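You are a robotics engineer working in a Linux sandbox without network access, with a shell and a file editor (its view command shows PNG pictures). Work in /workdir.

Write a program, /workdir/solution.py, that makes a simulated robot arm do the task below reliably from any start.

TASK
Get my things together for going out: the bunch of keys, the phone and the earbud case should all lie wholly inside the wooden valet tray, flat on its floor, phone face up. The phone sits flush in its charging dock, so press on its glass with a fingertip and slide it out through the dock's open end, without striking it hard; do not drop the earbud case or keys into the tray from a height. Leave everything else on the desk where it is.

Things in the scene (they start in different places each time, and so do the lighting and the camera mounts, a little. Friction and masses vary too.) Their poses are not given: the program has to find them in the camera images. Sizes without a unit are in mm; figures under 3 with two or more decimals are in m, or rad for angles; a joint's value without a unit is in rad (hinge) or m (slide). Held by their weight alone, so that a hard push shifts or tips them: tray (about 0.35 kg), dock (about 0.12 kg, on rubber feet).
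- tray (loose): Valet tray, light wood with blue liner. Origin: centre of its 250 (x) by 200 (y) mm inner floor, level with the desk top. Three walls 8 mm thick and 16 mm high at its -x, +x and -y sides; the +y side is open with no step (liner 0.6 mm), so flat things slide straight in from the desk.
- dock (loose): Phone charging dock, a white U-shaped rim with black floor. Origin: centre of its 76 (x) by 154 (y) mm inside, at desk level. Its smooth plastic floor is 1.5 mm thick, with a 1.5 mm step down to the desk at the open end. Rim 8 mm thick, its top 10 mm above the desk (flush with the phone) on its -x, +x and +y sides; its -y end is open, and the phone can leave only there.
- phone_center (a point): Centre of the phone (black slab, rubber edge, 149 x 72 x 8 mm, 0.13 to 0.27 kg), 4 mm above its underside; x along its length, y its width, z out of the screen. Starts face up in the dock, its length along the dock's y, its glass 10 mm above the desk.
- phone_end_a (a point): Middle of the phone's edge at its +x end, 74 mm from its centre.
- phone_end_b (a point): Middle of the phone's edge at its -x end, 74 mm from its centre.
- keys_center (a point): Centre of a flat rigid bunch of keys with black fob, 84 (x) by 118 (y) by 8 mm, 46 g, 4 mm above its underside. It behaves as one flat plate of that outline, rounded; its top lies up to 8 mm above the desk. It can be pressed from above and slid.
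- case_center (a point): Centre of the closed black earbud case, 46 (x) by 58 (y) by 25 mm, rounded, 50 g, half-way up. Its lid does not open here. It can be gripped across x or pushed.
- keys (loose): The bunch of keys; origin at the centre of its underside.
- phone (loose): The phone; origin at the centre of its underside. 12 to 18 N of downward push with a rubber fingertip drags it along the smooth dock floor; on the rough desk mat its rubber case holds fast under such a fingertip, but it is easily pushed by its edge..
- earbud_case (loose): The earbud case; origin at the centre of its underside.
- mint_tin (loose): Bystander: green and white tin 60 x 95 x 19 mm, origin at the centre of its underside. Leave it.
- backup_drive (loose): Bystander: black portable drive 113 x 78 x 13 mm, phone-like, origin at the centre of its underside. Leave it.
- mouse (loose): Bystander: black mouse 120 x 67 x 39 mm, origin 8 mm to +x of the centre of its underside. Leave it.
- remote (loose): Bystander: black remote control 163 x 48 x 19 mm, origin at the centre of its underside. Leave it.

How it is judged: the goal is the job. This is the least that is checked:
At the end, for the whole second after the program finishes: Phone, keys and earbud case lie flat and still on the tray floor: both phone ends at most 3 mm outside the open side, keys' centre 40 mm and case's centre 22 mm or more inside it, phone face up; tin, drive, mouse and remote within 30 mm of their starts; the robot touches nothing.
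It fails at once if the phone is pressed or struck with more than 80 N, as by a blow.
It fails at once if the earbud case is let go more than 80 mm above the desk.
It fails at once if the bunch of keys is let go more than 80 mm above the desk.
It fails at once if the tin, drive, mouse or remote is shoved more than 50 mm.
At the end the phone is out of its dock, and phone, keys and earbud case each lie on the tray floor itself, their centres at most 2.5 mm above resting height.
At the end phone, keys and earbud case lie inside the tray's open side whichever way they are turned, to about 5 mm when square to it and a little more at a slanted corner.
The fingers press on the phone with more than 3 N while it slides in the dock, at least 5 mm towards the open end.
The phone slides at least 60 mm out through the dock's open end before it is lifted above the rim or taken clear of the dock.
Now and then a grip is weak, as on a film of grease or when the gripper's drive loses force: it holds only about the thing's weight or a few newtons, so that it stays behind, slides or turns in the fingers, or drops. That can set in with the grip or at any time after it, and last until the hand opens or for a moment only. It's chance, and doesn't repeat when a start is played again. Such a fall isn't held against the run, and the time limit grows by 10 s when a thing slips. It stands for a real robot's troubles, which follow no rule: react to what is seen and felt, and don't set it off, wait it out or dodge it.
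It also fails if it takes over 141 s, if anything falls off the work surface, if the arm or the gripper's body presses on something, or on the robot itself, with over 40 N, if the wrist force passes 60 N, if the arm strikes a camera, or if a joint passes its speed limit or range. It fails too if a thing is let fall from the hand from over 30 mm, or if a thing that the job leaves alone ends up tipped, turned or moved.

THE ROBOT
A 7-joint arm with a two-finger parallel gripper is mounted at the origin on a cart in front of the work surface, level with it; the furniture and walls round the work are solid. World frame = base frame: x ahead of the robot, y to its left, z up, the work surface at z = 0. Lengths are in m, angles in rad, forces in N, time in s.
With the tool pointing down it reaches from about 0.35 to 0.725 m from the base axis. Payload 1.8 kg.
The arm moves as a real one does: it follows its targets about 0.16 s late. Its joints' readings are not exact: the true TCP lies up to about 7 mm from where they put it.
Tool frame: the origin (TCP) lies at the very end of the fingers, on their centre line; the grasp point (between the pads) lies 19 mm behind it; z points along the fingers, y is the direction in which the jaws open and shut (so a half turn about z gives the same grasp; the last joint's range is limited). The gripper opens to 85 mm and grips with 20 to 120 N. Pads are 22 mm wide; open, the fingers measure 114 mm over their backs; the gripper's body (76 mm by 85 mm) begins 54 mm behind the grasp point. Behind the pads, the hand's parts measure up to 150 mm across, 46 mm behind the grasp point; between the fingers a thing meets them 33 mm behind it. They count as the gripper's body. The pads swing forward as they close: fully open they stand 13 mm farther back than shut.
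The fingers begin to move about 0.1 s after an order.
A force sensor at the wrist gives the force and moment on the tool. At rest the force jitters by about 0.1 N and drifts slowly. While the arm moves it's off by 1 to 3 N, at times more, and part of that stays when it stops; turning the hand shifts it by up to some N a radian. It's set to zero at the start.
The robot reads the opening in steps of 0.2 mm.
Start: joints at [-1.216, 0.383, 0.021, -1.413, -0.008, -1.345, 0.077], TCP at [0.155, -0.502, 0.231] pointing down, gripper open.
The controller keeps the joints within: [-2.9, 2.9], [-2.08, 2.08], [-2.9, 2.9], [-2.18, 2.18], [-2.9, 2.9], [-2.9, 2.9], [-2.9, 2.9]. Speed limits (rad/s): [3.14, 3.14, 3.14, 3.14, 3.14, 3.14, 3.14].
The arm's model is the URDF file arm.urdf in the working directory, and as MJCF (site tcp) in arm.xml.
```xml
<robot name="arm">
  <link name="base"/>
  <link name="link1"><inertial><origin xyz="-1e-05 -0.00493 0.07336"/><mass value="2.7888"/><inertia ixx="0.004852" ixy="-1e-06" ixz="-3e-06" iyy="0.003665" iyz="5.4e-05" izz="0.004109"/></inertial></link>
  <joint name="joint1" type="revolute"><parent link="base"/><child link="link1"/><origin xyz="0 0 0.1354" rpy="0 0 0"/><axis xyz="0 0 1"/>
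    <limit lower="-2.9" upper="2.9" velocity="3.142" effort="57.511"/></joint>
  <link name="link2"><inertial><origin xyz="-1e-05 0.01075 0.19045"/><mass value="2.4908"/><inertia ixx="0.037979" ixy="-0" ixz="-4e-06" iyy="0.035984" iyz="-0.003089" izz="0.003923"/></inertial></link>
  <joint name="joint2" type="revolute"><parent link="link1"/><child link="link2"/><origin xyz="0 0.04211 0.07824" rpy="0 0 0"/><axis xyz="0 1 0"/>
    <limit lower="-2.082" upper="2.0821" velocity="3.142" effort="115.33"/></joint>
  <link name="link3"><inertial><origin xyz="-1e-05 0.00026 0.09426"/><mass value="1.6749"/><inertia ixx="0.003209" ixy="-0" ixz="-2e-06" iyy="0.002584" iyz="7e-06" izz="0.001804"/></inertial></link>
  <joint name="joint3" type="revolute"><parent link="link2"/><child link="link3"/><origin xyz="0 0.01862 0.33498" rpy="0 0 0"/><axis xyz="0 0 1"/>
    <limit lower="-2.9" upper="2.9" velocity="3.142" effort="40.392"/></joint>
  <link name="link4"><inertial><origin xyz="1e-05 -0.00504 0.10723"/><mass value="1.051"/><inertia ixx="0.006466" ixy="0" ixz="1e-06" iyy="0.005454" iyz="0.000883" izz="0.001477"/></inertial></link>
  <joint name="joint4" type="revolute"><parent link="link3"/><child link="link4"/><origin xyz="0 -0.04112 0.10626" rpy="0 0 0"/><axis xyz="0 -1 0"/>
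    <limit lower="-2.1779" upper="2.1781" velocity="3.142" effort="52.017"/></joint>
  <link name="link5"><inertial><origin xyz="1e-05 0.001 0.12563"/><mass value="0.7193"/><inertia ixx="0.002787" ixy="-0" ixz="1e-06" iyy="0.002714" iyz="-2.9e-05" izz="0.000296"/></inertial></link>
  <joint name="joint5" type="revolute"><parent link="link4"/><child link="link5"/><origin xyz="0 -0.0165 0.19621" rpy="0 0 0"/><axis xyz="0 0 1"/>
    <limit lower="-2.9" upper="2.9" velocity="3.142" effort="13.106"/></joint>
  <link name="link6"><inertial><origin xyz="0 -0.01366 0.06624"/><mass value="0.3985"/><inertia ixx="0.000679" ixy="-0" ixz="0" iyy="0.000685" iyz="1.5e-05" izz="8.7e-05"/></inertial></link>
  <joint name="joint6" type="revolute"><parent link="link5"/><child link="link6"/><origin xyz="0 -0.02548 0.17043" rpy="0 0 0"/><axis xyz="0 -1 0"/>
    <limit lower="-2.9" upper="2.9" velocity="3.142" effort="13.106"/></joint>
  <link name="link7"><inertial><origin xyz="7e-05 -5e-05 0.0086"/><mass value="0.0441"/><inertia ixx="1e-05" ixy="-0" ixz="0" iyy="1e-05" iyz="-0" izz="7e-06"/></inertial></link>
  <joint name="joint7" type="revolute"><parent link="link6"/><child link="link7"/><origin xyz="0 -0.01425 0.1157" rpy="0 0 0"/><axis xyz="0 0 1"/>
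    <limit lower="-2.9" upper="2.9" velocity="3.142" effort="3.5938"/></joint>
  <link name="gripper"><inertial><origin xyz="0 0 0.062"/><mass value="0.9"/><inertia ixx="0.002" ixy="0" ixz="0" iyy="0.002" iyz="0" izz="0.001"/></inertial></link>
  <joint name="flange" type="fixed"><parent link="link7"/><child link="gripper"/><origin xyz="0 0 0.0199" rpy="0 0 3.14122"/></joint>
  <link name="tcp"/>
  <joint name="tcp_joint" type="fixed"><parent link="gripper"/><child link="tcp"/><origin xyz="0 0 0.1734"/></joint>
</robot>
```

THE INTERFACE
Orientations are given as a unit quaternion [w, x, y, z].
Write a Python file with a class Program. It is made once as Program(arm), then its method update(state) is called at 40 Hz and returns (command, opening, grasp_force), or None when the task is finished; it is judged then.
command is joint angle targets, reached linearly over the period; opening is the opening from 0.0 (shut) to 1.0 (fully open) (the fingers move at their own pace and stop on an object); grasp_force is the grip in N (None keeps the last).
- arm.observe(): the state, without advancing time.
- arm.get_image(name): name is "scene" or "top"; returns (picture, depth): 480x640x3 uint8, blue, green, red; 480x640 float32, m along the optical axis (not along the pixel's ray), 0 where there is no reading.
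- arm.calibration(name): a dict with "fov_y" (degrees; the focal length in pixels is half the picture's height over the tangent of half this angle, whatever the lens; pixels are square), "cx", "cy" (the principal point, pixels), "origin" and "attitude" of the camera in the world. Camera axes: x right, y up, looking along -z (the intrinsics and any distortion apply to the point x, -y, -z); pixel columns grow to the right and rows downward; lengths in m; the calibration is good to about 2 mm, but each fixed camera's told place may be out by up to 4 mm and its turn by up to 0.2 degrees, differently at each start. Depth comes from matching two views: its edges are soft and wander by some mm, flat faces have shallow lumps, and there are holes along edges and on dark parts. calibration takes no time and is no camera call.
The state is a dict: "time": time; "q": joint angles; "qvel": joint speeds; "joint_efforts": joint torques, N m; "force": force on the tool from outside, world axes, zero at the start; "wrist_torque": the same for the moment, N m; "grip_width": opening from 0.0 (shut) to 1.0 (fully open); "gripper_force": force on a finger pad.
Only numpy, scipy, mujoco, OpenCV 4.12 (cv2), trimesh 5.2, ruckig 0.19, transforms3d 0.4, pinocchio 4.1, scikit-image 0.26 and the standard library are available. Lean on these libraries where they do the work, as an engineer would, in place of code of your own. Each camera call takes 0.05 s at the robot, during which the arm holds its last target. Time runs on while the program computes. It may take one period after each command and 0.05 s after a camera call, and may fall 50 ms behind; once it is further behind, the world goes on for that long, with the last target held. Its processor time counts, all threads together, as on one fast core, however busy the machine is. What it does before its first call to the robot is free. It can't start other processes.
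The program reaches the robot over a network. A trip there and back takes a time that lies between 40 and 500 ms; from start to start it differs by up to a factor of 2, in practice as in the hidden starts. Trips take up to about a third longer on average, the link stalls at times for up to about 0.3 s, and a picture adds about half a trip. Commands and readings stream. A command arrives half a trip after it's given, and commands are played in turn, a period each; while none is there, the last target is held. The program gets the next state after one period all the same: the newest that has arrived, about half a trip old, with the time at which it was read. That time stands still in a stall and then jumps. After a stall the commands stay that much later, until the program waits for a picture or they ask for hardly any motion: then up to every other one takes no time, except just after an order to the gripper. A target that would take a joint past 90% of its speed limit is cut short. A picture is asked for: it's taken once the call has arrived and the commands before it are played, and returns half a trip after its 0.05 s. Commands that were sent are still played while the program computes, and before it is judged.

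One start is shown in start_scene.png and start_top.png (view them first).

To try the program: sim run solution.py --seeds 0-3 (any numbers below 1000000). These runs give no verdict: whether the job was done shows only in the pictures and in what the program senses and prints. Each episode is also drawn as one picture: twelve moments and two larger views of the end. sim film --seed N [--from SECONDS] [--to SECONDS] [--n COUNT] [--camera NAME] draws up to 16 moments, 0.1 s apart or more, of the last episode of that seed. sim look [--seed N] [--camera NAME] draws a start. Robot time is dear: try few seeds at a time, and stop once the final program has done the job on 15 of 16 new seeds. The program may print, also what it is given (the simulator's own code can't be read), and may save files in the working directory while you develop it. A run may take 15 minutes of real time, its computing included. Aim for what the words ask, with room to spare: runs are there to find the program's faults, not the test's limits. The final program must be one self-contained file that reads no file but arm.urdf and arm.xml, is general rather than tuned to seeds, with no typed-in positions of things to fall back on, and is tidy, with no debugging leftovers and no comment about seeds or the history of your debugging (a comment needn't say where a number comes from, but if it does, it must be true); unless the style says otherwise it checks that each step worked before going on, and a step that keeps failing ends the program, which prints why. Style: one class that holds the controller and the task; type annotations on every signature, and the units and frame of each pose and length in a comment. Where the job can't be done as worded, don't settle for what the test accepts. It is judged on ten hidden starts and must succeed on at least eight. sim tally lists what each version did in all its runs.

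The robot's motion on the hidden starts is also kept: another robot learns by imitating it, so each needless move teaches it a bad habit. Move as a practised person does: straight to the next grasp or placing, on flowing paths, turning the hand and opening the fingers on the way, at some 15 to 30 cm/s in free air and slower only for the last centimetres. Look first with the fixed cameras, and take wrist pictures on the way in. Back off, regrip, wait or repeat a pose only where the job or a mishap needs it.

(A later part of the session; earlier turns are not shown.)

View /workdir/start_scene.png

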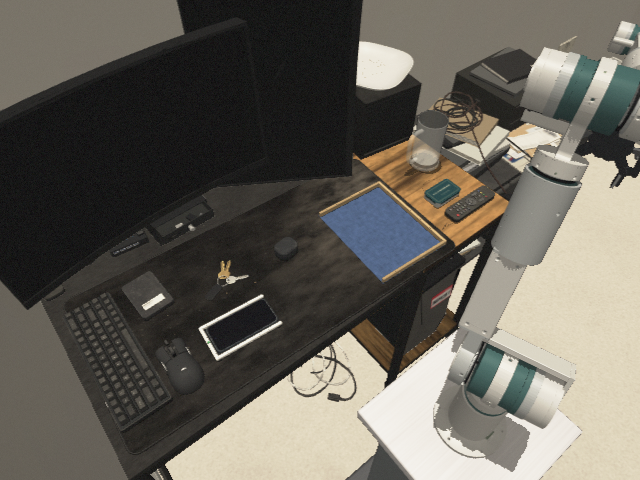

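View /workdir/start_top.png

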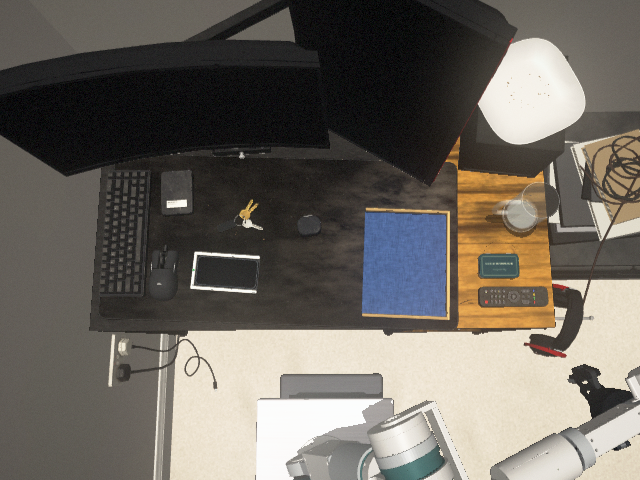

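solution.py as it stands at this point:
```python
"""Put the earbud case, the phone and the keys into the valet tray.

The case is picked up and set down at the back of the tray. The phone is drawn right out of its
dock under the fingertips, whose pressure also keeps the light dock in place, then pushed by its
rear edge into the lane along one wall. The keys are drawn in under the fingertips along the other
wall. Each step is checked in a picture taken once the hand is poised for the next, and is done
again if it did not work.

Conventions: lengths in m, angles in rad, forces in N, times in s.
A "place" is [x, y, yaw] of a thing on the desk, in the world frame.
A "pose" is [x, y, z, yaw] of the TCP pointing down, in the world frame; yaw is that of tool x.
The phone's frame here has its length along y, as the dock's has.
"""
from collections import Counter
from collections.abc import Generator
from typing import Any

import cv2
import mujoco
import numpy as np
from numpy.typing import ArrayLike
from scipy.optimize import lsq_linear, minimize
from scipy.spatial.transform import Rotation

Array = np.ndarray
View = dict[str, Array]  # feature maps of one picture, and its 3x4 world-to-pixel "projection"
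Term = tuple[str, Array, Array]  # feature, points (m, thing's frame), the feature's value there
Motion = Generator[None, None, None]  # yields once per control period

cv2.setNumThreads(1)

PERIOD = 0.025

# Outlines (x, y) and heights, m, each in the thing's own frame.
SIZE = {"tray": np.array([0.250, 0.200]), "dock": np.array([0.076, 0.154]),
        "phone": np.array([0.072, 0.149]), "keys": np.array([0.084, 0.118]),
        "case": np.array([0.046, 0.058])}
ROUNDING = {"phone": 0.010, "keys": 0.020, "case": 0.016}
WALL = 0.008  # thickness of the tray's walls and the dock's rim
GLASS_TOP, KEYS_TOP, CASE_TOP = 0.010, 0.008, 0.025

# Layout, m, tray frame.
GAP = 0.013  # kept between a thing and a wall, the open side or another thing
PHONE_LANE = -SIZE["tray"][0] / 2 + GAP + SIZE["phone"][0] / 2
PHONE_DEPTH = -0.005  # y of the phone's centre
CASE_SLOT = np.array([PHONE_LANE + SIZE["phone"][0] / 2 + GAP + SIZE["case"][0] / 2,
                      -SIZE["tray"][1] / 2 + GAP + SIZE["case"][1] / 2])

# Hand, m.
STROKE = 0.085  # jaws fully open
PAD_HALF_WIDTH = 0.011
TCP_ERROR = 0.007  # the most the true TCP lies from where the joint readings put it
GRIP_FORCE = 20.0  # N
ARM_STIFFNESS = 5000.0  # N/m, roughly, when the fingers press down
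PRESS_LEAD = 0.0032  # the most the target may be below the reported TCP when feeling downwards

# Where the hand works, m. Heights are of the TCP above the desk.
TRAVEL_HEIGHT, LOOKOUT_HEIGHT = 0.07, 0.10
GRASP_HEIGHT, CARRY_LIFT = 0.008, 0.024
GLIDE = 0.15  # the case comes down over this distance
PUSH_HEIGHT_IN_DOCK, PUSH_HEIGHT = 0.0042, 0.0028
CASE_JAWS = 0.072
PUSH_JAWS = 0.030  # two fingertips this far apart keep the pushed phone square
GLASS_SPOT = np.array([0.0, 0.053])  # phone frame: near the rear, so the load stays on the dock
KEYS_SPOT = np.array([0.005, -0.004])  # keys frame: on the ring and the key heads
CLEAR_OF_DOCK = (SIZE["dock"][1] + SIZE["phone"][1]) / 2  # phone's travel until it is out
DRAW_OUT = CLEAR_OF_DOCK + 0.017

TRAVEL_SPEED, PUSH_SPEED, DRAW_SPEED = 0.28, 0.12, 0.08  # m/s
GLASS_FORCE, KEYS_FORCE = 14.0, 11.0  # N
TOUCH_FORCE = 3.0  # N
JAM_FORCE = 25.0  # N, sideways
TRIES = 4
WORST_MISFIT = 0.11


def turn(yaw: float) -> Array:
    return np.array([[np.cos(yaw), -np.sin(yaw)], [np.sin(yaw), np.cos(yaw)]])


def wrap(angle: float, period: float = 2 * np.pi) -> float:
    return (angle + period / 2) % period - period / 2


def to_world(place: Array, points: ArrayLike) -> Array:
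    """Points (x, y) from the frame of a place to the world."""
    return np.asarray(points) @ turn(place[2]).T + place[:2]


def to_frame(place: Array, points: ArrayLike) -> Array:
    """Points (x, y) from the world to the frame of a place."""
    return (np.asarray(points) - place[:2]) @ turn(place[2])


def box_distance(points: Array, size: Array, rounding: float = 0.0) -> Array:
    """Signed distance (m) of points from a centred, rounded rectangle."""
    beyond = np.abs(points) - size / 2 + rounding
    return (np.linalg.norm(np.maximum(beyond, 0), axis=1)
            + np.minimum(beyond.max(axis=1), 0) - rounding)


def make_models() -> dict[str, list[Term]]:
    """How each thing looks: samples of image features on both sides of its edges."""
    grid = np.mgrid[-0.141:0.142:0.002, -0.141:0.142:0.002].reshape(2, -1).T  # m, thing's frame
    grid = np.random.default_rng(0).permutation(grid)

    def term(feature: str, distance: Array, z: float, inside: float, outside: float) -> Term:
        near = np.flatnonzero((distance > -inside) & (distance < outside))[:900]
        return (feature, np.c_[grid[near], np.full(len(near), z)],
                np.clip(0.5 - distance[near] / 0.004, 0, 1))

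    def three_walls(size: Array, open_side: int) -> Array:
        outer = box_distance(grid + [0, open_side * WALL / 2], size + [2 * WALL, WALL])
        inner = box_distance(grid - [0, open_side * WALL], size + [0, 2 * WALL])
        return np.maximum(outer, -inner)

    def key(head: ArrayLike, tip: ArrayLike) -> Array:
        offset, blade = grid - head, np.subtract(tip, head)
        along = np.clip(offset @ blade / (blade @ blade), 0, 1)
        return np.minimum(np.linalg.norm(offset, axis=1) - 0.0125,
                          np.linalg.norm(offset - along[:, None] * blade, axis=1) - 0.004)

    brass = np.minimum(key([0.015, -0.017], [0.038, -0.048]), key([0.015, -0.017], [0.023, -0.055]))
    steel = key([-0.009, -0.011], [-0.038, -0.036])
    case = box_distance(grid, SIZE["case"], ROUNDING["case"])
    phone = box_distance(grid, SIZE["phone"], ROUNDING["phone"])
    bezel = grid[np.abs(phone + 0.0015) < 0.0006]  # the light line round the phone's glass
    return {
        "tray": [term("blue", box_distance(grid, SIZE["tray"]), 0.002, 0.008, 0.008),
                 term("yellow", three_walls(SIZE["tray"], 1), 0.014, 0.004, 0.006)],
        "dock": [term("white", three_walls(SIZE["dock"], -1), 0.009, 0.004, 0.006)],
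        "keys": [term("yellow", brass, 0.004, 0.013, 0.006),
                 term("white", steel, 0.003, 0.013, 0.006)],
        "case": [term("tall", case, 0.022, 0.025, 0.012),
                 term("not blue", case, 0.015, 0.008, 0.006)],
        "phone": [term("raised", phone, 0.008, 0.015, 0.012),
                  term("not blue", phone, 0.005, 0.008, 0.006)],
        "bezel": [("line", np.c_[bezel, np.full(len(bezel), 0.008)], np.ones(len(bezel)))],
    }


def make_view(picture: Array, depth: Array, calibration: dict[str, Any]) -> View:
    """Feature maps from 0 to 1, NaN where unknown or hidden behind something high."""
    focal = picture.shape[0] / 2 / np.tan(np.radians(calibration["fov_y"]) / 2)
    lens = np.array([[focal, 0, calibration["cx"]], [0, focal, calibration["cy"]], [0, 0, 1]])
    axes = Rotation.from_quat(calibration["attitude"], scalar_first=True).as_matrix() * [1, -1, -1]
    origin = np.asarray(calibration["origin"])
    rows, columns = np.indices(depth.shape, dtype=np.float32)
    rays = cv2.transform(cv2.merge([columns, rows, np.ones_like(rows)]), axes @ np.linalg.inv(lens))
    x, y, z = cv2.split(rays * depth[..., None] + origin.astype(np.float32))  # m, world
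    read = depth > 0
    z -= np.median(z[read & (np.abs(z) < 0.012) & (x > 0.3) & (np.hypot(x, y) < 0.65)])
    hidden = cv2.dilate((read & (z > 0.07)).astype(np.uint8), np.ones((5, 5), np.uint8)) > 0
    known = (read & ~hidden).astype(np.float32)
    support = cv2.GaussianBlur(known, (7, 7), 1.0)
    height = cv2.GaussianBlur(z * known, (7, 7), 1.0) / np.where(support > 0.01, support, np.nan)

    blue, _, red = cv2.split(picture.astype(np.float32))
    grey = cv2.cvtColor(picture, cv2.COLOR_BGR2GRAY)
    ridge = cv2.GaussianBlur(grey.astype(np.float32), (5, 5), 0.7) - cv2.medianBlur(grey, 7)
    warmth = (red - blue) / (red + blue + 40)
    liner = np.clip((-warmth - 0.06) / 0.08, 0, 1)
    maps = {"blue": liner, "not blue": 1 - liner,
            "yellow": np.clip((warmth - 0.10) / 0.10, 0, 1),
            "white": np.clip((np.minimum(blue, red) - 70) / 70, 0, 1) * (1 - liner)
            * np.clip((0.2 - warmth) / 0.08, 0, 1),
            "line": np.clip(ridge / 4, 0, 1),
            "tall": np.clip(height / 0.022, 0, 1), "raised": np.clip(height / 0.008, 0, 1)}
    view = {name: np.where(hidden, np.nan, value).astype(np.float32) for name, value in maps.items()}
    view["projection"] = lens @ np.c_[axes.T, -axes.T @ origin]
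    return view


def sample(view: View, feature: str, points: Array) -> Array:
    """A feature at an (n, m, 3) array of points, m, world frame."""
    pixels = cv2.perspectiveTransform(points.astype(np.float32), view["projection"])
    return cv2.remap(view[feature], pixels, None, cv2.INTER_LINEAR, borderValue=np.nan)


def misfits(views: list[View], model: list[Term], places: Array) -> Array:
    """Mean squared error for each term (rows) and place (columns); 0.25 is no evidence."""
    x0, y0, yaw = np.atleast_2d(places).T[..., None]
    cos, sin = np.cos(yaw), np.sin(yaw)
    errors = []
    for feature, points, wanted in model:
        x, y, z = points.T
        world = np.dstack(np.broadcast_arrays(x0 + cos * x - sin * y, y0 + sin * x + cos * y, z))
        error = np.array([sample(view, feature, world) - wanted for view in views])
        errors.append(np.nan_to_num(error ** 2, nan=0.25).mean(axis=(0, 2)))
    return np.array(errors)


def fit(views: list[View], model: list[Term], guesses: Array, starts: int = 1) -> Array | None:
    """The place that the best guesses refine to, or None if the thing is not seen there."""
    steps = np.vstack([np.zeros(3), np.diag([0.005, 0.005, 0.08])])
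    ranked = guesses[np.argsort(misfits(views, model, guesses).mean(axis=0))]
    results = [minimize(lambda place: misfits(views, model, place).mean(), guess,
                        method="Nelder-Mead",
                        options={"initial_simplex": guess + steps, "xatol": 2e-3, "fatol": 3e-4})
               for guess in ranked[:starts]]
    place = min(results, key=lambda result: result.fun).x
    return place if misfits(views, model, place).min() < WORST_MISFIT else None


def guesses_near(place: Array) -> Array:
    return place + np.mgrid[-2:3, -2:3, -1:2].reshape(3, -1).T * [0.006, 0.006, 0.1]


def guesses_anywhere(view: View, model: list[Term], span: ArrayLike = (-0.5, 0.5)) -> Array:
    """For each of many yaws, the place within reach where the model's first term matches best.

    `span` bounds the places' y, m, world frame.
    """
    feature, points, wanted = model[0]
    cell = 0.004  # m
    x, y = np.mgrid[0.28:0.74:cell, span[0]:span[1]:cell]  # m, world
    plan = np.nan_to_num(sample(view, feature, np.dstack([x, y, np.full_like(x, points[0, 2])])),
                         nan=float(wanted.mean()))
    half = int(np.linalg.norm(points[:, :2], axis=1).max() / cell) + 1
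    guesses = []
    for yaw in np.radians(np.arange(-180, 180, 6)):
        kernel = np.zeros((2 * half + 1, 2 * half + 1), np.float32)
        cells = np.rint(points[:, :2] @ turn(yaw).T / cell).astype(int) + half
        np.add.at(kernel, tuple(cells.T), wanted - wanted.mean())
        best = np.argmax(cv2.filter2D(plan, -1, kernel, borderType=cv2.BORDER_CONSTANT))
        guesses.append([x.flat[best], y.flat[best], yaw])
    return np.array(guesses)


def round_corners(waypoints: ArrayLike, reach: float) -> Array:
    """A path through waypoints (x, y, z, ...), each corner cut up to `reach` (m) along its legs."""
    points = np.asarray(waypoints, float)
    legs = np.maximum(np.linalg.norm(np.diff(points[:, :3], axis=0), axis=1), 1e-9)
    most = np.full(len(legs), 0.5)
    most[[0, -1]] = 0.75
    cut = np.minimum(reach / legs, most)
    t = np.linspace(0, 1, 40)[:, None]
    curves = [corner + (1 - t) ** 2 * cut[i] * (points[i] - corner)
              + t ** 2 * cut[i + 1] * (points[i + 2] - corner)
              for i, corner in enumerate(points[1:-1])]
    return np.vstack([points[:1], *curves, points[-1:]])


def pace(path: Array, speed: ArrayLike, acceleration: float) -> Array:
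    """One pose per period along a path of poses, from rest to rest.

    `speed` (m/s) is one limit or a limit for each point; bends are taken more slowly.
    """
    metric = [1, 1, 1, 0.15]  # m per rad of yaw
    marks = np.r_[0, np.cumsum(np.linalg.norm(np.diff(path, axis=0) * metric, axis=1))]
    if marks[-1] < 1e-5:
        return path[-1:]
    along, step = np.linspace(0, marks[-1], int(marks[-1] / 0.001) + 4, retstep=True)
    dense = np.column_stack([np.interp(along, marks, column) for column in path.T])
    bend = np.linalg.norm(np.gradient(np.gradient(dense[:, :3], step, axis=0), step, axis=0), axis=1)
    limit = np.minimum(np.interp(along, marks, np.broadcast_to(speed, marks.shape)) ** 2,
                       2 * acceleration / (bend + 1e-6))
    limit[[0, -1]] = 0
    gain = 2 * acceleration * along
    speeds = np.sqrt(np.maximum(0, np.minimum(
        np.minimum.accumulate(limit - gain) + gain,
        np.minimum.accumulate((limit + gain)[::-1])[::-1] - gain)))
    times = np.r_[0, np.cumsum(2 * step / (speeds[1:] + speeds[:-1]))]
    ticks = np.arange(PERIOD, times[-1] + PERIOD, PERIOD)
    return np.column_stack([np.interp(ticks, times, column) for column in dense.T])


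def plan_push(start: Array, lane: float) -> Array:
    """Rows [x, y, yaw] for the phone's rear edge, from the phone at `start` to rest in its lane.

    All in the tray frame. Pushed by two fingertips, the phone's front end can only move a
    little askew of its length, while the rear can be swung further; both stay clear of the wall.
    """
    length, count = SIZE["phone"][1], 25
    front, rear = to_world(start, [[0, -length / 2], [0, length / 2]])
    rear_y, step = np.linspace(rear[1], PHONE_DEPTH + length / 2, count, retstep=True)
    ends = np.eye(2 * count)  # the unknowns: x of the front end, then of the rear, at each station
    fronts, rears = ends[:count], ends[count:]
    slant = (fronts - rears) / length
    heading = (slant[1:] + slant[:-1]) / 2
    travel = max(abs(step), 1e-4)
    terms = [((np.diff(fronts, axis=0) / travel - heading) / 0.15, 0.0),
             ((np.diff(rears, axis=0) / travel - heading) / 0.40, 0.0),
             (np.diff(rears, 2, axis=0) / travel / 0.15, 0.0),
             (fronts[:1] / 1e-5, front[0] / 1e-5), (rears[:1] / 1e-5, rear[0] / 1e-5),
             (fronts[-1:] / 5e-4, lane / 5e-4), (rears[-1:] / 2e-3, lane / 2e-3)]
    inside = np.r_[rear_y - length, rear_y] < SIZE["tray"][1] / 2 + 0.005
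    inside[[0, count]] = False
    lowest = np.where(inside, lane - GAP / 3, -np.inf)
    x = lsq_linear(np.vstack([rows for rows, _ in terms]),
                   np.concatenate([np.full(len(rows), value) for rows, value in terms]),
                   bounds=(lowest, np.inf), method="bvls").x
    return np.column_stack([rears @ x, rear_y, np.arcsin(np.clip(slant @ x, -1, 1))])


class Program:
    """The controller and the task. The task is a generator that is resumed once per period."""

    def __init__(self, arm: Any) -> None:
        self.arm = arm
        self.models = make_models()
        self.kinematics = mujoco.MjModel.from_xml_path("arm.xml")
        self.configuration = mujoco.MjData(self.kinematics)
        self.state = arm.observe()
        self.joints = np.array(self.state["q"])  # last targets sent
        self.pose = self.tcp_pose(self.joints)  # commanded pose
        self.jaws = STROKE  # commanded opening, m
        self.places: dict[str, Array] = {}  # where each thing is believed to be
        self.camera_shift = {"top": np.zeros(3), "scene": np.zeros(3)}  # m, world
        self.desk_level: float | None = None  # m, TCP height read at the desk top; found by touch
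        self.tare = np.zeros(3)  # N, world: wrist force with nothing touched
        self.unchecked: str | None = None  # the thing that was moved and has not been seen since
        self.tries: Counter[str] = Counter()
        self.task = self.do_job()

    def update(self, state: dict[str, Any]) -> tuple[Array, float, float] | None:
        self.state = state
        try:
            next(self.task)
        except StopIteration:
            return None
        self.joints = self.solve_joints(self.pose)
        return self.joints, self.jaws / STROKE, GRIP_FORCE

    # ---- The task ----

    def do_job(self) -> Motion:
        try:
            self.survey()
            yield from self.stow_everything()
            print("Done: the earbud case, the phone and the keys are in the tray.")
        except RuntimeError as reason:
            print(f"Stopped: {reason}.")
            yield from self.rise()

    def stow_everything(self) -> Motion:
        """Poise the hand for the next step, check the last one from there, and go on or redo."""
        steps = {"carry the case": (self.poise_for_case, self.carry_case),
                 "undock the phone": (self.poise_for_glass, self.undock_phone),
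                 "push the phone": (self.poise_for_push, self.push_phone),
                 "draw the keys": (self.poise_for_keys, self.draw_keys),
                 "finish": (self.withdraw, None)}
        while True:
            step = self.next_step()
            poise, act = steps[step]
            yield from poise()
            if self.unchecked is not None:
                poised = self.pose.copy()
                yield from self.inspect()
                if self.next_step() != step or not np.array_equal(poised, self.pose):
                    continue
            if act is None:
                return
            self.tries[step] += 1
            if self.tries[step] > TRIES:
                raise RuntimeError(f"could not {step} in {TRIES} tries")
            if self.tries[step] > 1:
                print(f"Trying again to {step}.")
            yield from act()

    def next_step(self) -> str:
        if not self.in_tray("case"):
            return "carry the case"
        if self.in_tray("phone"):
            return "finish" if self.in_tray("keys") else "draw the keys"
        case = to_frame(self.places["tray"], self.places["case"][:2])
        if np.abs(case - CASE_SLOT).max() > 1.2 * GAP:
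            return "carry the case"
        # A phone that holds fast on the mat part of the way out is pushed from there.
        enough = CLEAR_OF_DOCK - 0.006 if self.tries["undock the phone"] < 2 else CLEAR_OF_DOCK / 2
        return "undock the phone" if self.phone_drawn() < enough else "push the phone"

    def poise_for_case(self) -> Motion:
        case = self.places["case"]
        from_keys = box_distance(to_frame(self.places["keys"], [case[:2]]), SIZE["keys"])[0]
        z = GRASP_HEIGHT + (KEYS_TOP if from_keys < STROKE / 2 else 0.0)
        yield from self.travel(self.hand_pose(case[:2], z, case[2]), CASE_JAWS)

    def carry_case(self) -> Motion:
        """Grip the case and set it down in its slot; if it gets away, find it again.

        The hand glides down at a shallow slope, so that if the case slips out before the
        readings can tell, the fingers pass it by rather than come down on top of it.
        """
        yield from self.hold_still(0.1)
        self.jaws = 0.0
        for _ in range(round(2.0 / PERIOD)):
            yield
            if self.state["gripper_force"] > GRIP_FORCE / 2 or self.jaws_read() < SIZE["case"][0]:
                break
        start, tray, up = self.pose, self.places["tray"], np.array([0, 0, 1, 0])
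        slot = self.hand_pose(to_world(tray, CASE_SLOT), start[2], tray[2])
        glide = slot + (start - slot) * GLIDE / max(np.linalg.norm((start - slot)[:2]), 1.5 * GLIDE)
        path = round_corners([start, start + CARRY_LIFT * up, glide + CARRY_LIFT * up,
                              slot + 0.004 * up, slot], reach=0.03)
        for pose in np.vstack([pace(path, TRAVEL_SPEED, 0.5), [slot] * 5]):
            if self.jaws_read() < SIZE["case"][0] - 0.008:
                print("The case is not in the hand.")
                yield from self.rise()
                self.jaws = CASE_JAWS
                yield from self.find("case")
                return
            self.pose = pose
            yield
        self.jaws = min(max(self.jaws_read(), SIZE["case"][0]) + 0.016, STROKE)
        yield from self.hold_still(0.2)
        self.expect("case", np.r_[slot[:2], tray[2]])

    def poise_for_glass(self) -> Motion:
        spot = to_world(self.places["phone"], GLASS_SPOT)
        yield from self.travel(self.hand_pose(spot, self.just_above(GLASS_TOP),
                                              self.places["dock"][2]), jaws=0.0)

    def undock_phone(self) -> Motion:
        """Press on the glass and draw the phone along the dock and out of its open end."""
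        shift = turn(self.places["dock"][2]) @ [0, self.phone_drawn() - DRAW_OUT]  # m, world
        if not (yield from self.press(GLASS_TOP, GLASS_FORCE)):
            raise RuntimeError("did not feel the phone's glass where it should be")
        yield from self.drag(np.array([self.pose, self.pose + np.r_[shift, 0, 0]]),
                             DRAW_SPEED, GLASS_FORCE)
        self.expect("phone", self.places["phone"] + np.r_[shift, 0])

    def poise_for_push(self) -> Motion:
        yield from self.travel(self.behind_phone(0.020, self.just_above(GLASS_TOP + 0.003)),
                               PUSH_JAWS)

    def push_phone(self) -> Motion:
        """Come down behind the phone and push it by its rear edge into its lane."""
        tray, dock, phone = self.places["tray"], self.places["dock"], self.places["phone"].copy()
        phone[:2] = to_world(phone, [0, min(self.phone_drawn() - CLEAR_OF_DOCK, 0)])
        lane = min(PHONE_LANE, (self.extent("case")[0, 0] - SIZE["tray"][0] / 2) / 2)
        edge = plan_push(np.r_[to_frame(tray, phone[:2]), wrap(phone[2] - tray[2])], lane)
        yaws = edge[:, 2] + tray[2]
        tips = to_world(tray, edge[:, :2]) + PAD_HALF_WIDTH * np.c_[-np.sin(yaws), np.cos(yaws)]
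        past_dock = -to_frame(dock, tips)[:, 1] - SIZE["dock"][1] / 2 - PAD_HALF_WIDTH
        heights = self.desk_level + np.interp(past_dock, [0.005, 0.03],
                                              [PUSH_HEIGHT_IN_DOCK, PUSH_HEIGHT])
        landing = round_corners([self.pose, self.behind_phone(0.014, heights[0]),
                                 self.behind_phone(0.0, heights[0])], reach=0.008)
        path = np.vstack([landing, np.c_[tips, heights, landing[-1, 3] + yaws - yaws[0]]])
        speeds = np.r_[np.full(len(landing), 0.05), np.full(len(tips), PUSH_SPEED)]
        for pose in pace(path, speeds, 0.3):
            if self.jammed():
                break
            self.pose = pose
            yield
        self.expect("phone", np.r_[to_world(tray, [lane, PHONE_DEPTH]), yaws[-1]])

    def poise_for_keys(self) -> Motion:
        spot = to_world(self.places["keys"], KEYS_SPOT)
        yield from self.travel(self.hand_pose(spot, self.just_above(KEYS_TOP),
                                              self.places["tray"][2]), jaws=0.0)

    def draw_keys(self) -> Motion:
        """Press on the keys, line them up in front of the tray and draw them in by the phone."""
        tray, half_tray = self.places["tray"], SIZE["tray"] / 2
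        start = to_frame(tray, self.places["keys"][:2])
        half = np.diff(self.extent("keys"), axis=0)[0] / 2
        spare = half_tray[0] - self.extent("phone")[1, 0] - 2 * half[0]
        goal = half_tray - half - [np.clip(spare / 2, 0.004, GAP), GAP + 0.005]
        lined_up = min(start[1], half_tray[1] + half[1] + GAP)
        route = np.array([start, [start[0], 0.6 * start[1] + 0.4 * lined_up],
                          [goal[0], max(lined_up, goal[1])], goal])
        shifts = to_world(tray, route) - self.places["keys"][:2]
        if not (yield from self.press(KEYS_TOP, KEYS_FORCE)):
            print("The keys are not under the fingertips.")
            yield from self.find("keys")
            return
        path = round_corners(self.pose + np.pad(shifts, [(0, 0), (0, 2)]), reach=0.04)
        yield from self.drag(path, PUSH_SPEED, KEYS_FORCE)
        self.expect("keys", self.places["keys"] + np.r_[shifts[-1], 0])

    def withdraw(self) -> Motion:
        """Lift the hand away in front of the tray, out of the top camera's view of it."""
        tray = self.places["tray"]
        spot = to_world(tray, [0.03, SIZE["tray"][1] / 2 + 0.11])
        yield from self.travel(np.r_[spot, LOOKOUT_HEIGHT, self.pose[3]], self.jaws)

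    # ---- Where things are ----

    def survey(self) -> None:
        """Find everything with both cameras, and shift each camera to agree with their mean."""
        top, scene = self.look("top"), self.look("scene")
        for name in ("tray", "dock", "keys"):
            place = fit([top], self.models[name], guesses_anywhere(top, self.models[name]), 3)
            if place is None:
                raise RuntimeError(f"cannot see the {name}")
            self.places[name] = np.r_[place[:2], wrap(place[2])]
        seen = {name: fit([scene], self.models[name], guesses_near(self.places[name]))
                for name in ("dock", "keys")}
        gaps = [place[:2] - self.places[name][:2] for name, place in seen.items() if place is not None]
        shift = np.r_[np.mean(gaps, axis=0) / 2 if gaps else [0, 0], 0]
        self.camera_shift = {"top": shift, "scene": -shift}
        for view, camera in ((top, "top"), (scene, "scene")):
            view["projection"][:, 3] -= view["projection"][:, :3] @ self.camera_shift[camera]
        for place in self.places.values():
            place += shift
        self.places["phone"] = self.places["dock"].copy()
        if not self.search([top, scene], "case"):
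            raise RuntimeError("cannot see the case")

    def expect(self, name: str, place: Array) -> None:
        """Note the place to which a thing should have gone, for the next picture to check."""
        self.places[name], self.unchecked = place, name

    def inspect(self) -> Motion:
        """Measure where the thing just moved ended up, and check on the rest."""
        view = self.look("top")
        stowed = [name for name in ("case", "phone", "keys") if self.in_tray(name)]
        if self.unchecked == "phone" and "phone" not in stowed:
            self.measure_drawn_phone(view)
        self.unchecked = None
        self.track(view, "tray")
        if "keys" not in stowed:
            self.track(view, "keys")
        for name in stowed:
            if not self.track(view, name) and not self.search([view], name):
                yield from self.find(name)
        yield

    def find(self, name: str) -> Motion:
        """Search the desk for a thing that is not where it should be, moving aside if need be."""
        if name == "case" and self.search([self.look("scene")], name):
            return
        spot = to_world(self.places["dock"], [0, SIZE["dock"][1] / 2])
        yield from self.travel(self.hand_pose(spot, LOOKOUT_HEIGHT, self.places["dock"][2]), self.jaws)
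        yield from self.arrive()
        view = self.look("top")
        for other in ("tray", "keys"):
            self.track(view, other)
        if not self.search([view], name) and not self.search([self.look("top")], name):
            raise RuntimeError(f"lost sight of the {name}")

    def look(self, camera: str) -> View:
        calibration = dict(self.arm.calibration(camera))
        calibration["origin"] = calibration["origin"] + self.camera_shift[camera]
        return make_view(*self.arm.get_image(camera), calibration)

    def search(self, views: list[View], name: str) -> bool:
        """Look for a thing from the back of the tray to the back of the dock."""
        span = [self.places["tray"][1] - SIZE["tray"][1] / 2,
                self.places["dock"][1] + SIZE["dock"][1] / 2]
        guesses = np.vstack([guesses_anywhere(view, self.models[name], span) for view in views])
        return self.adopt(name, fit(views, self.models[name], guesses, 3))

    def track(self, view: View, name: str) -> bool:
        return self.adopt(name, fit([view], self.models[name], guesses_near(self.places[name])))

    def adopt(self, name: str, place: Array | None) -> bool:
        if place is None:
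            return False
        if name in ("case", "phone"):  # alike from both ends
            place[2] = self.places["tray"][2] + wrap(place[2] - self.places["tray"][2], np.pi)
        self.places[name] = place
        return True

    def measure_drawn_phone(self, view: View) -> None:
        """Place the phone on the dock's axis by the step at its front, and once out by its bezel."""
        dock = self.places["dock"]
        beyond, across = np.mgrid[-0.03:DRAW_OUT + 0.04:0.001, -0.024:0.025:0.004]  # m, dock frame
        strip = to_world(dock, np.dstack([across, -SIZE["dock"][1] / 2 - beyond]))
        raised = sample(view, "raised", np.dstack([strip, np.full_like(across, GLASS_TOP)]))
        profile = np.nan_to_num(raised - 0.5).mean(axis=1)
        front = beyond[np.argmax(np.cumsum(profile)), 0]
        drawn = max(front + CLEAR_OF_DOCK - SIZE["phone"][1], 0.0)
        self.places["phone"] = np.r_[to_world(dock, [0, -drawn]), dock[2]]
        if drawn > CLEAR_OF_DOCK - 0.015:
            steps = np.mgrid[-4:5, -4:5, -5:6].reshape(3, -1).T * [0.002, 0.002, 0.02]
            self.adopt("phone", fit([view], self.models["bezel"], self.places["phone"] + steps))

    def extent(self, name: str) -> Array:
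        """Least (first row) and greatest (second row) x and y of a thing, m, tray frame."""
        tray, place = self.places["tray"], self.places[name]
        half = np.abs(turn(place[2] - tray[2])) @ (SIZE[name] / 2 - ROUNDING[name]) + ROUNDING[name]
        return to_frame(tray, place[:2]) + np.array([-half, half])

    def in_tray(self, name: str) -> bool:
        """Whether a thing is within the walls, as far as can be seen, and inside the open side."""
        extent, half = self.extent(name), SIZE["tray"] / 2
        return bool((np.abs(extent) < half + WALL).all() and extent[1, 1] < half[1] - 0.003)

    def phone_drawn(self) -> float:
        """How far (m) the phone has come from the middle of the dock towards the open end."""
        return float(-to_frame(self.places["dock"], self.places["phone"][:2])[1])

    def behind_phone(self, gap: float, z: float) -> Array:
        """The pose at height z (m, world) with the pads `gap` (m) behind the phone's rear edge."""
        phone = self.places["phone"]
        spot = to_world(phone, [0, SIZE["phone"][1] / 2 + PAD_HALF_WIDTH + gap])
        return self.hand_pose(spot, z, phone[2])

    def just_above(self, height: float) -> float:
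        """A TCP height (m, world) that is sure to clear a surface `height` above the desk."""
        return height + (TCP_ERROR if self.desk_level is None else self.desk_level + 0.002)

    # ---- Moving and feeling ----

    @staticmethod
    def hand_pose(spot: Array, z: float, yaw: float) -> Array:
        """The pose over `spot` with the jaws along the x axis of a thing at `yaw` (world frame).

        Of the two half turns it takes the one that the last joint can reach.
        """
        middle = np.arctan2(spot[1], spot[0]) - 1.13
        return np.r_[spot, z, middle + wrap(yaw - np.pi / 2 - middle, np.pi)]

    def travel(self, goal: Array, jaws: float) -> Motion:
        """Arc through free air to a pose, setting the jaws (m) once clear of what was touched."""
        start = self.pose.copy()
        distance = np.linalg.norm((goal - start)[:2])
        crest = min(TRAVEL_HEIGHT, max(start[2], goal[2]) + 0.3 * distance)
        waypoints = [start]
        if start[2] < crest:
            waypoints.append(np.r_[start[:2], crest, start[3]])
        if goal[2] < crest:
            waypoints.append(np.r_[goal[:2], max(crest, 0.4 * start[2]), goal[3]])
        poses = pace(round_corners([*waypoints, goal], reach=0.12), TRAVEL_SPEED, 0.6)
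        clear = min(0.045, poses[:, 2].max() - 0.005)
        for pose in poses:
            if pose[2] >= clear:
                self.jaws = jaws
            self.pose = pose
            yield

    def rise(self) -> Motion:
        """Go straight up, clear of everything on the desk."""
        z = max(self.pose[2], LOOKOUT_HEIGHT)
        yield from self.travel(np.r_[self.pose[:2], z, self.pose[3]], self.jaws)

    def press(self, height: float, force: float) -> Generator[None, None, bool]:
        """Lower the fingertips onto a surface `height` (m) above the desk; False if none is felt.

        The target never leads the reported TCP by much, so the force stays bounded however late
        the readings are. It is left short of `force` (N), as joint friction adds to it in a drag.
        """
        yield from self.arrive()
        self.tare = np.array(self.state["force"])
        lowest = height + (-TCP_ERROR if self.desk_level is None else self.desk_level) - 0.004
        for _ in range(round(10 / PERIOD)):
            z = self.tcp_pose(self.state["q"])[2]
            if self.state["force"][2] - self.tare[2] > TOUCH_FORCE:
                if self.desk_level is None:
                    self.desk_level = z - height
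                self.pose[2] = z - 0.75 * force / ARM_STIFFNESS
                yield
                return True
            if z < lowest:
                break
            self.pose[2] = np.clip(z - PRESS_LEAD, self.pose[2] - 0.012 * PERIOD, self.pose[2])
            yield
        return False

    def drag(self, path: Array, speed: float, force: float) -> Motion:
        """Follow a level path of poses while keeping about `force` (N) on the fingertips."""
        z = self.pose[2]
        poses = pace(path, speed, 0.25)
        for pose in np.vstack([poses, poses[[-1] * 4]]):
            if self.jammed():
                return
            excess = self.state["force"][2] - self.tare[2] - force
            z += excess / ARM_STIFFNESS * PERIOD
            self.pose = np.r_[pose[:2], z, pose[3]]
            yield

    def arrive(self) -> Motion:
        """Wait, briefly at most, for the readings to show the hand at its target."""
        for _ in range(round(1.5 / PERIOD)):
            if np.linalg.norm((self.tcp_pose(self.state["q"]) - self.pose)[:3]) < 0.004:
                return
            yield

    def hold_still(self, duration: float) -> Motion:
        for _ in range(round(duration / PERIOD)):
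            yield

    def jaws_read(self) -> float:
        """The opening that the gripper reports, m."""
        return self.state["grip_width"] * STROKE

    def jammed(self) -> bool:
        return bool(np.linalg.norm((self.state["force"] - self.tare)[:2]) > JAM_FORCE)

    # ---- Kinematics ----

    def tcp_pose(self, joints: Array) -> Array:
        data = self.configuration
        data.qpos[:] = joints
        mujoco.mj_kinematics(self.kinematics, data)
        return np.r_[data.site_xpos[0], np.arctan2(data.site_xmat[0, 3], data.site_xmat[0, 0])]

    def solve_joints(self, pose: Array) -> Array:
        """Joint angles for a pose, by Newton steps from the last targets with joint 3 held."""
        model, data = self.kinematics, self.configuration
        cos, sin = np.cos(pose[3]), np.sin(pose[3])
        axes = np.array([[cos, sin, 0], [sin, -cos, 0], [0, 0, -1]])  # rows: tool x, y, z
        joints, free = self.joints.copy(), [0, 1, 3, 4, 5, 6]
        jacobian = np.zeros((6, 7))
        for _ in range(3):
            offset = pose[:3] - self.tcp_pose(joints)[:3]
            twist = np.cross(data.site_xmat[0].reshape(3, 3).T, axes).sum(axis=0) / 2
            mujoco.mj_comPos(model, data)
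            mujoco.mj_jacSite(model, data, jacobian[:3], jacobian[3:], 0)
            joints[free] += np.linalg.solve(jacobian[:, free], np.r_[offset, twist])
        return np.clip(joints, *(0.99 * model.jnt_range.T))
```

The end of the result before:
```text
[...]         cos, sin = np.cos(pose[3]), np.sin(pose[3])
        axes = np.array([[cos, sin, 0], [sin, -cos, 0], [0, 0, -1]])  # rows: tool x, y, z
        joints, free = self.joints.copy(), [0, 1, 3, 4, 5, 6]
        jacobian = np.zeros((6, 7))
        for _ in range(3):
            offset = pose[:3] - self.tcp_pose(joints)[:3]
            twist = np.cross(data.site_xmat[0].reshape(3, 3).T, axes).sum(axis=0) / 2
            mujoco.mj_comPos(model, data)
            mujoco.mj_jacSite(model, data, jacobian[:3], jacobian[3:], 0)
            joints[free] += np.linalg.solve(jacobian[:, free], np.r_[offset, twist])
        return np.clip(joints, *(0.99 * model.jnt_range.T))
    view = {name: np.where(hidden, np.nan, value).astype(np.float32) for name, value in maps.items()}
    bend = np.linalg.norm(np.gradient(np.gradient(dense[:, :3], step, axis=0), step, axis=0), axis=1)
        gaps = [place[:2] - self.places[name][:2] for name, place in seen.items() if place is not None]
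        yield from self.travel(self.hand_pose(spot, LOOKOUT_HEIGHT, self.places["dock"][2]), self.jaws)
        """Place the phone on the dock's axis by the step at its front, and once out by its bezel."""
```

```bash
cd /workdir; python - <<'E'
s=open('solution.py').read()
def rep(a,b,n=1):
    global s
    assert s.count(a)==n,(s.count(a),a); s=s.replace(a,b)
rep('''                yield from self.rise()
                self.jaws = CASE_JAWS
''','''                self.jaws = CASE_JAWS
                yield from self.rise()
''')
rep('''        profile = np.nan_to_num(raised - 0.5).mean(axis=1)
        front = beyond[np.argmax(np.cumsum(profile)), 0]
''','''        climb = np.cumsum(np.nan_to_num(raised - 0.5).mean(axis=1))
        front = beyond[np.argmax(climb - np.minimum.accumulate(climb)), 0]  # end of the raised run
''')
rep("GLASS_TOP, KEYS_TOP, CASE_TOP = 0.010, 0.008, 0.025","GLASS_TOP, KEYS_TOP = 0.010, 0.008  # above the desk")
rep('''ROUNDING = {"phone": 0.010, "keys": 0.020, "case": 0.016}''','''ROUNDING = {"phone": 0.010, "keys": 0.020, "case": 0.016}  # corner radii''')
rep("CASE_JAWS = 0.072\n","CASE_JAWS = 0.072  # opening on the way to the case\n")
rep("TRIES = 4\nWORST_MISFIT = 0.11\n","TRIES = 4  # for each step\nWORST_MISFIT = 0.11  # a thing counts as seen if one of its terms fits better than this\n")
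rep("PERIOD = 0.025\n","PERIOD = 0.025  # s\n")
rep("cv2.setNumThreads(1)\n","cv2.setNumThreads(1)  # the processor time of all threads is counted\n")
rep('''    view = {name: np.where(hidden, np.nan, value).astype(np.float32) for name, value in maps.items()}
''','''    view = {name: np.where(hidden, np.nan, level).astype(np.float32)
            for name, level in maps.items()}
''')
rep('''    bend = np.linalg.norm(np.gradient(np.gradient(dense[:, :3], step, axis=0), step, axis=0), axis=1)
''','''    tangents = np.gradient(dense[:, :3], step, axis=0)
    bend = np.linalg.norm(np.gradient(tangents, step, axis=0), axis=1)  # 1/m
''')
rep('''        gaps = [place[:2] - self.places[name][:2] for name, place in seen.items() if place is not None]
        shift = np.r_[np.mean(gaps, axis=0) / 2 if gaps else [0, 0], 0]
''','''        gaps = [place[:2] - self.places[name][:2]
                for name, place in seen.items() if place is not None]
        shift = np.r_[np.mean(gaps, axis=0) / 2 if gaps else [0, 0], 0]  # m, world
''')
rep('''        spot = to_world(self.places["dock"], [0, SIZE["dock"][1] / 2])
        yield from self.travel(self.hand_pose(spot, LOOKOUT_HEIGHT, self.places["dock"][2]), self.jaws)
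''','''        dock = self.places["dock"]
        spot = to_world(dock, [0, SIZE["dock"][1] / 2])  # from here the arm hides only the dock
        yield from self.travel(self.hand_pose(spot, LOOKOUT_HEIGHT, dock[2]), self.jaws)
''')
rep("Place the phone on the dock's axis by the step at its front, and once out by its bezel.","Place the phone on the dock's axis by its front edge, and once out by its bezel.")
rep('''def turn(yaw: float) -> Array:
''','''def turn(yaw: float) -> Array:
    """The 2x2 rotation by `yaw` (rad) about the vertical."""
''')
rep('''-> float:
    return (angle + period''','''-> float:
    """An angle (rad) brought within half a period of zero."""
    return (angle + period''')
rep("Points (x, y) from the frame","Points (x, y in m) from the frame"); rep("Points (x, y) from the world","Points (x, y in m) from the world")
rep('''outside: float) -> Term:
''','''outside: float) -> Term:
        """Samples at height z (m), from `inside` to `outside` (m) of an outline."""
''')
rep('''open_side: int) -> Array:
''','''open_side: int) -> Array:
        """Signed distance (m) from walls round a floor, open on its +y (1) or -y (-1) side."""
''')
rep('''tip: ArrayLike) -> Array:
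''','''tip: ArrayLike) -> Array:
        """Signed distance (m) from a key whose head and tip are given in m, keys frame."""
''')
rep('''def guesses_near(place: Array) -> Array:
''','''def guesses_near(place: Array) -> Array:
    """Places on a small grid (m, m, rad) round a place."""
''')
rep('''    `speed` (m/s) is one limit or a limit for each point; bends are taken more slowly.
''','''    `speed` (m/s) is one limit or a limit for each point. `acceleration` (m/s^2) bounds changes
    of speed, and twice as much is allowed sideways in bends.
''')
rep("    All in the tray frame. Pushed by two fingertips, the phone's front end can only move a\n    little askew of its length, while the rear can be swung further; both stay clear of the wall.",
    "    All in m and rad, tray frame. Pushed by two fingertips, the phone's front end can only move a\n    little askew of its length, while the rear can be swung further; both stay clear of the wall.")
rep('''        lane = min(PHONE_LANE, (self.extent("case")[0, 0] - SIZE["tray"][0] / 2) / 2)
''','''        # The lane's x, m, tray frame: no nearer to the case than to the wall.
        lane = min(PHONE_LANE, (self.extent("case")[0, 0] - SIZE["tray"][0] / 2) / 2)
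''')
rep('''        phone[:2] = to_world(phone, [0, min(''','''        # It goes straight until it is clear of the dock, and is steered from there.
        phone[:2] = to_world(phone, [0, min(''')
rep('''        tips = to_world(tray, edge''','''        # The TCP's path, m, world; it keeps higher while the pads are over the dock's floor.
        tips = to_world(tray, edge''')
rep('''        start = to_frame(tray, self.places["keys"][:2])
''','''        start = to_frame(tray, self.places["keys"][:2])  # m, tray frame, as is the whole route
''')
rep('''route) - self.places["keys"][:2]
''','''route) - self.places["keys"][:2]  # m, world
''')
rep('''        middle = np.arctan2(spot[1], spot[0]) - 1.13
''','''        middle = np.arctan2(spot[1], spot[0]) - 1.13  # rad: within 90 degrees, joint 7 is in range
''')
rep("The pose over `spot` with the jaws along the x axis of a thing at `yaw` (world frame).","The pose at `spot` and z (m, world) with the jaws along the x of a thing at `yaw`.")
rep('''    def tcp_pose(self, joints: Array) -> Array:
''','''    def tcp_pose(self, joints: Array) -> Array:
        """The pose for joint angles (rad)."""
''')
rep('''place: Array | None) -> bool:
''','''place: Array | None) -> bool:
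        """Believe a measured place, if there is one."""
''')
rep('''name: str) -> bool:
        return self.adopt(name, fit([view]''','''name: str) -> bool:
        """Look for a thing close to where it is believed to be."""
        return self.adopt(name, fit([view]''')
open('solution.py','w').write(s)
E
awk 'length>100' solution.py; sed -n '/^class Program/,/def push_phone/p' solution.py; python dev/ph.py data/run_4*.pkl | grep est; sim run solution.py --seeds 100-103
```

```text
class Program:
    """The controller and the task. The task is a generator that is resumed once per period."""

    def __init__(self, arm: Any) -> None:
        self.arm = arm
        self.models = make_models()
        self.kinematics = mujoco.MjModel.from_xml_path("arm.xml")
        self.configuration = mujoco.MjData(self.kinematics)
        self.state = arm.observe()
        self.joints = np.array(self.state["q"])  # last targets sent
        self.pose = self.tcp_pose(self.joints)  # commanded pose
        self.jaws = STROKE  # commanded opening, m
        self.places: dict[str, Array] = {}  # where each thing is believed to be
        self.camera_shift = {"top": np.zeros(3), "scene": np.zeros(3)}  # m, world
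        self.desk_level: float | None = None  # m, TCP height read at the desk top; found by touch
        self.tare = np.zeros(3)  # N, world: wrist force with nothing touched
        self.unchecked: str | None = None  # the thing that was moved and has not been seen since
        self.tries: Counter[str] = Counter()
        self.task = self.do_job()

    def update(self, state: dict[str, Any]) -> tuple[Array, float, float] | None:
        self.state = state
        try:
            next(self.task)
        except StopIteration:
            return None
        self.joints = self.solve_joints(self.pose)
        return self.joints, self.jaws / STROKE, GRIP_FORCE

    # ---- The task ----

    def do_job(self) -> Motion:
        try:
            self.survey()
            yield from self.stow_everything()
            print("Done: the earbud case, the phone and the keys are in the tray.")
        except RuntimeError as reason:
            print(f"Stopped: {reason}.")
            yield from self.rise()

    def stow_everything(self) -> Motion:
        """Poise the hand for the next step, check the last one from there, and go on or redo."""
        steps = {"carry the case": (self.poise_for_case, self.carry_case),
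                 "undock the phone": (self.poise_for_glass, self.undock_phone),
                 "push the phone": (self.poise_for_push, self.push_phone),
                 "draw the keys": (self.poise_for_keys, self.draw_keys),
                 "finish": (self.withdraw, None)}
        while True:
            step = self.next_step()
            poise, act = steps[step]
            yield from poise()
            if self.unchecked is not None:
                poised = self.pose.copy()
                yield from self.inspect()
                if self.next_step() != step or not np.array_equal(poised, self.pose):
                    continue
            if act is None:
                return
            self.tries[step] += 1
            if self.tries[step] > TRIES:
                raise RuntimeError(f"could not {step} in {TRIES} tries")
            if self.tries[step] > 1:
                print(f"Trying again to {step}.")
            yield from act()

    def next_step(self) -> str:
        if not self.in_tray("case"):
            return "carry the case"
        if self.in_tray("phone"):
            return "finish" if self.in_tray("keys") else "draw the keys"
        case = to_frame(self.places["tray"], self.places["case"][:2])
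        if np.abs(case - CASE_SLOT).max() > 1.2 * GAP:
            return "carry the case"
        # A phone that holds fast on the mat part of the way out is pushed from there.
        enough = CLEAR_OF_DOCK - 0.006 if self.tries["undock the phone"] < 2 else CLEAR_OF_DOCK / 2
        return "undock the phone" if self.phone_drawn() < enough else "push the phone"

    def poise_for_case(self) -> Motion:
        case = self.places["case"]
        from_keys = box_distance(to_frame(self.places["keys"], [case[:2]]), SIZE["keys"])[0]
        z = GRASP_HEIGHT + (KEYS_TOP if from_keys < STROKE / 2 else 0.0)
        yield from self.travel(self.hand_pose(case[:2], z, case[2]), CASE_JAWS)

    def carry_case(self) -> Motion:
        """Grip the case and set it down in its slot; if it gets away, find it again.

        The hand glides down at a shallow slope, so that if the case slips out before the
        readings can tell, the fingers pass it by rather than come down on top of it.
        """
        yield from self.hold_still(0.1)
        self.jaws = 0.0
        for _ in range(round(2.0 / PERIOD)):
            yield
            if self.state["gripper_force"] > GRIP_FORCE / 2 or self.jaws_read() < SIZE["case"][0]:
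                break
        start, tray, up = self.pose, self.places["tray"], np.array([0, 0, 1, 0])
        slot = self.hand_pose(to_world(tray, CASE_SLOT), start[2], tray[2])
        glide = slot + (start - slot) * GLIDE / max(np.linalg.norm((start - slot)[:2]), 1.5 * GLIDE)
        path = round_corners([start, start + CARRY_LIFT * up, glide + CARRY_LIFT * up,
                              slot + 0.004 * up, slot], reach=0.03)
        for pose in np.vstack([pace(path, TRAVEL_SPEED, 0.5), [slot] * 5]):
            if self.jaws_read() < SIZE["case"][0] - 0.008:
                print("The case is not in the hand.")
                self.jaws = CASE_JAWS
                yield from self.rise()
                yield from self.find("case")
                return
            self.pose = pose
            yield
        self.jaws = min(max(self.jaws_read(), SIZE["case"][0]) + 0.016, STROKE)
        yield from self.hold_still(0.2)
        self.expect("case", np.r_[slot[:2], tray[2]])

    def poise_for_glass(self) -> Motion:
        spot = to_world(self.places["phone"], GLASS_SPOT)
        yield from self.travel(self.hand_pose(spot, self.just_above(GLASS_TOP),
                                              self.places["dock"][2]), jaws=0.0)

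    def undock_phone(self) -> Motion:
        """Press on the glass and draw the phone along the dock and out of its open end."""
        shift = turn(self.places["dock"][2]) @ [0, self.phone_drawn() - DRAW_OUT]  # m, world
        if not (yield from self.press(GLASS_TOP, GLASS_FORCE)):
            raise RuntimeError("did not feel the phone's glass where it should be")
        yield from self.drag(np.array([self.pose, self.pose + np.r_[shift, 0, 0]]),
                             DRAW_SPEED, GLASS_FORCE)
        self.expect("phone", self.places["phone"] + np.r_[shift, 0])

    def poise_for_push(self) -> Motion:
        yield from self.travel(self.behind_phone(0.020, self.just_above(GLASS_TOP + 0.003)),
                               PUSH_JAWS)

    def push_phone(self) -> Motion:
data/run_463_171.pkl est [   4.1 -156.7    1.4] border [   3.6 -156.6    1.8] final [-76.9   0.8  -0.1] case [ -5.3 -60.9   1.9]
data/run_476_181.pkl est [  0.  -98.5   0. ] border [  1.7 -99.5  -0.1] final [-77.8   3.6   0.5] case [ -6.5 -57.6   7. ]
data/run_479_202.pkl est [   3.5 -156.4    0.7] border [   2.8 -156.6    1.5] final [-67.6   4.6  -0. ] case [ -0.6 -60.8   3. ]
data/run_494_177.pkl est [   3.1 -158.8    2.2] border [   2.5 -159.     1.9] final [-72.7   4.6   0.4] case [ -0.6 -62.1   1. ]
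seed 100: ran (28.19 s, 0.44 s of it while the program computed)
  peaks (forces smoothed over 0.04 s; joint_speed as a share of its limit): {'wrist_N': 19.72, 'joint_speed': 0.29}
  printed:
    Done: the earbud case, the phone and the keys are in the tray.
seed 101: ran (30.0 s, 0.65 s of it while the program computed)
  peaks (forces smoothed over 0.04 s; joint_speed as a share of its limit): {'wrist_N': 20.78, 'joint_speed': 0.24}
  printed:
    Done: the earbud case, the phone and the keys are in the tray.
seed 102: ran (29.02 s, 0.51 s of it while the program computed)
  peaks (forces smoothed over 0.04 s; joint_speed as a share of its limit): {'wrist_N': 19.0, 'joint_speed': 0.23}
  printed:
    Done: the earbud case, the phone and the keys are in the tray.
seed 103: ran (29.8 s, 0.57 s of it while the program computed)
  peaks (forces smoothed over 0.04 s; joint_speed as a share of its limit): {'wrist_N': 19.28, 'joint_speed': 0.26}
  printed:
    Done: the earbud case, the phone and the keys are in the tray.
seed 100 drawn, picture: /workdir/pics/film_21_100.png
seed 101 drawn, picture: /workdir/pics/film_21_101.png
seed 102 drawn, picture: /workdir/pics/film_21_102.png
seed 103 drawn, picture: /workdir/pics/film_21_103.png
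4 run
```

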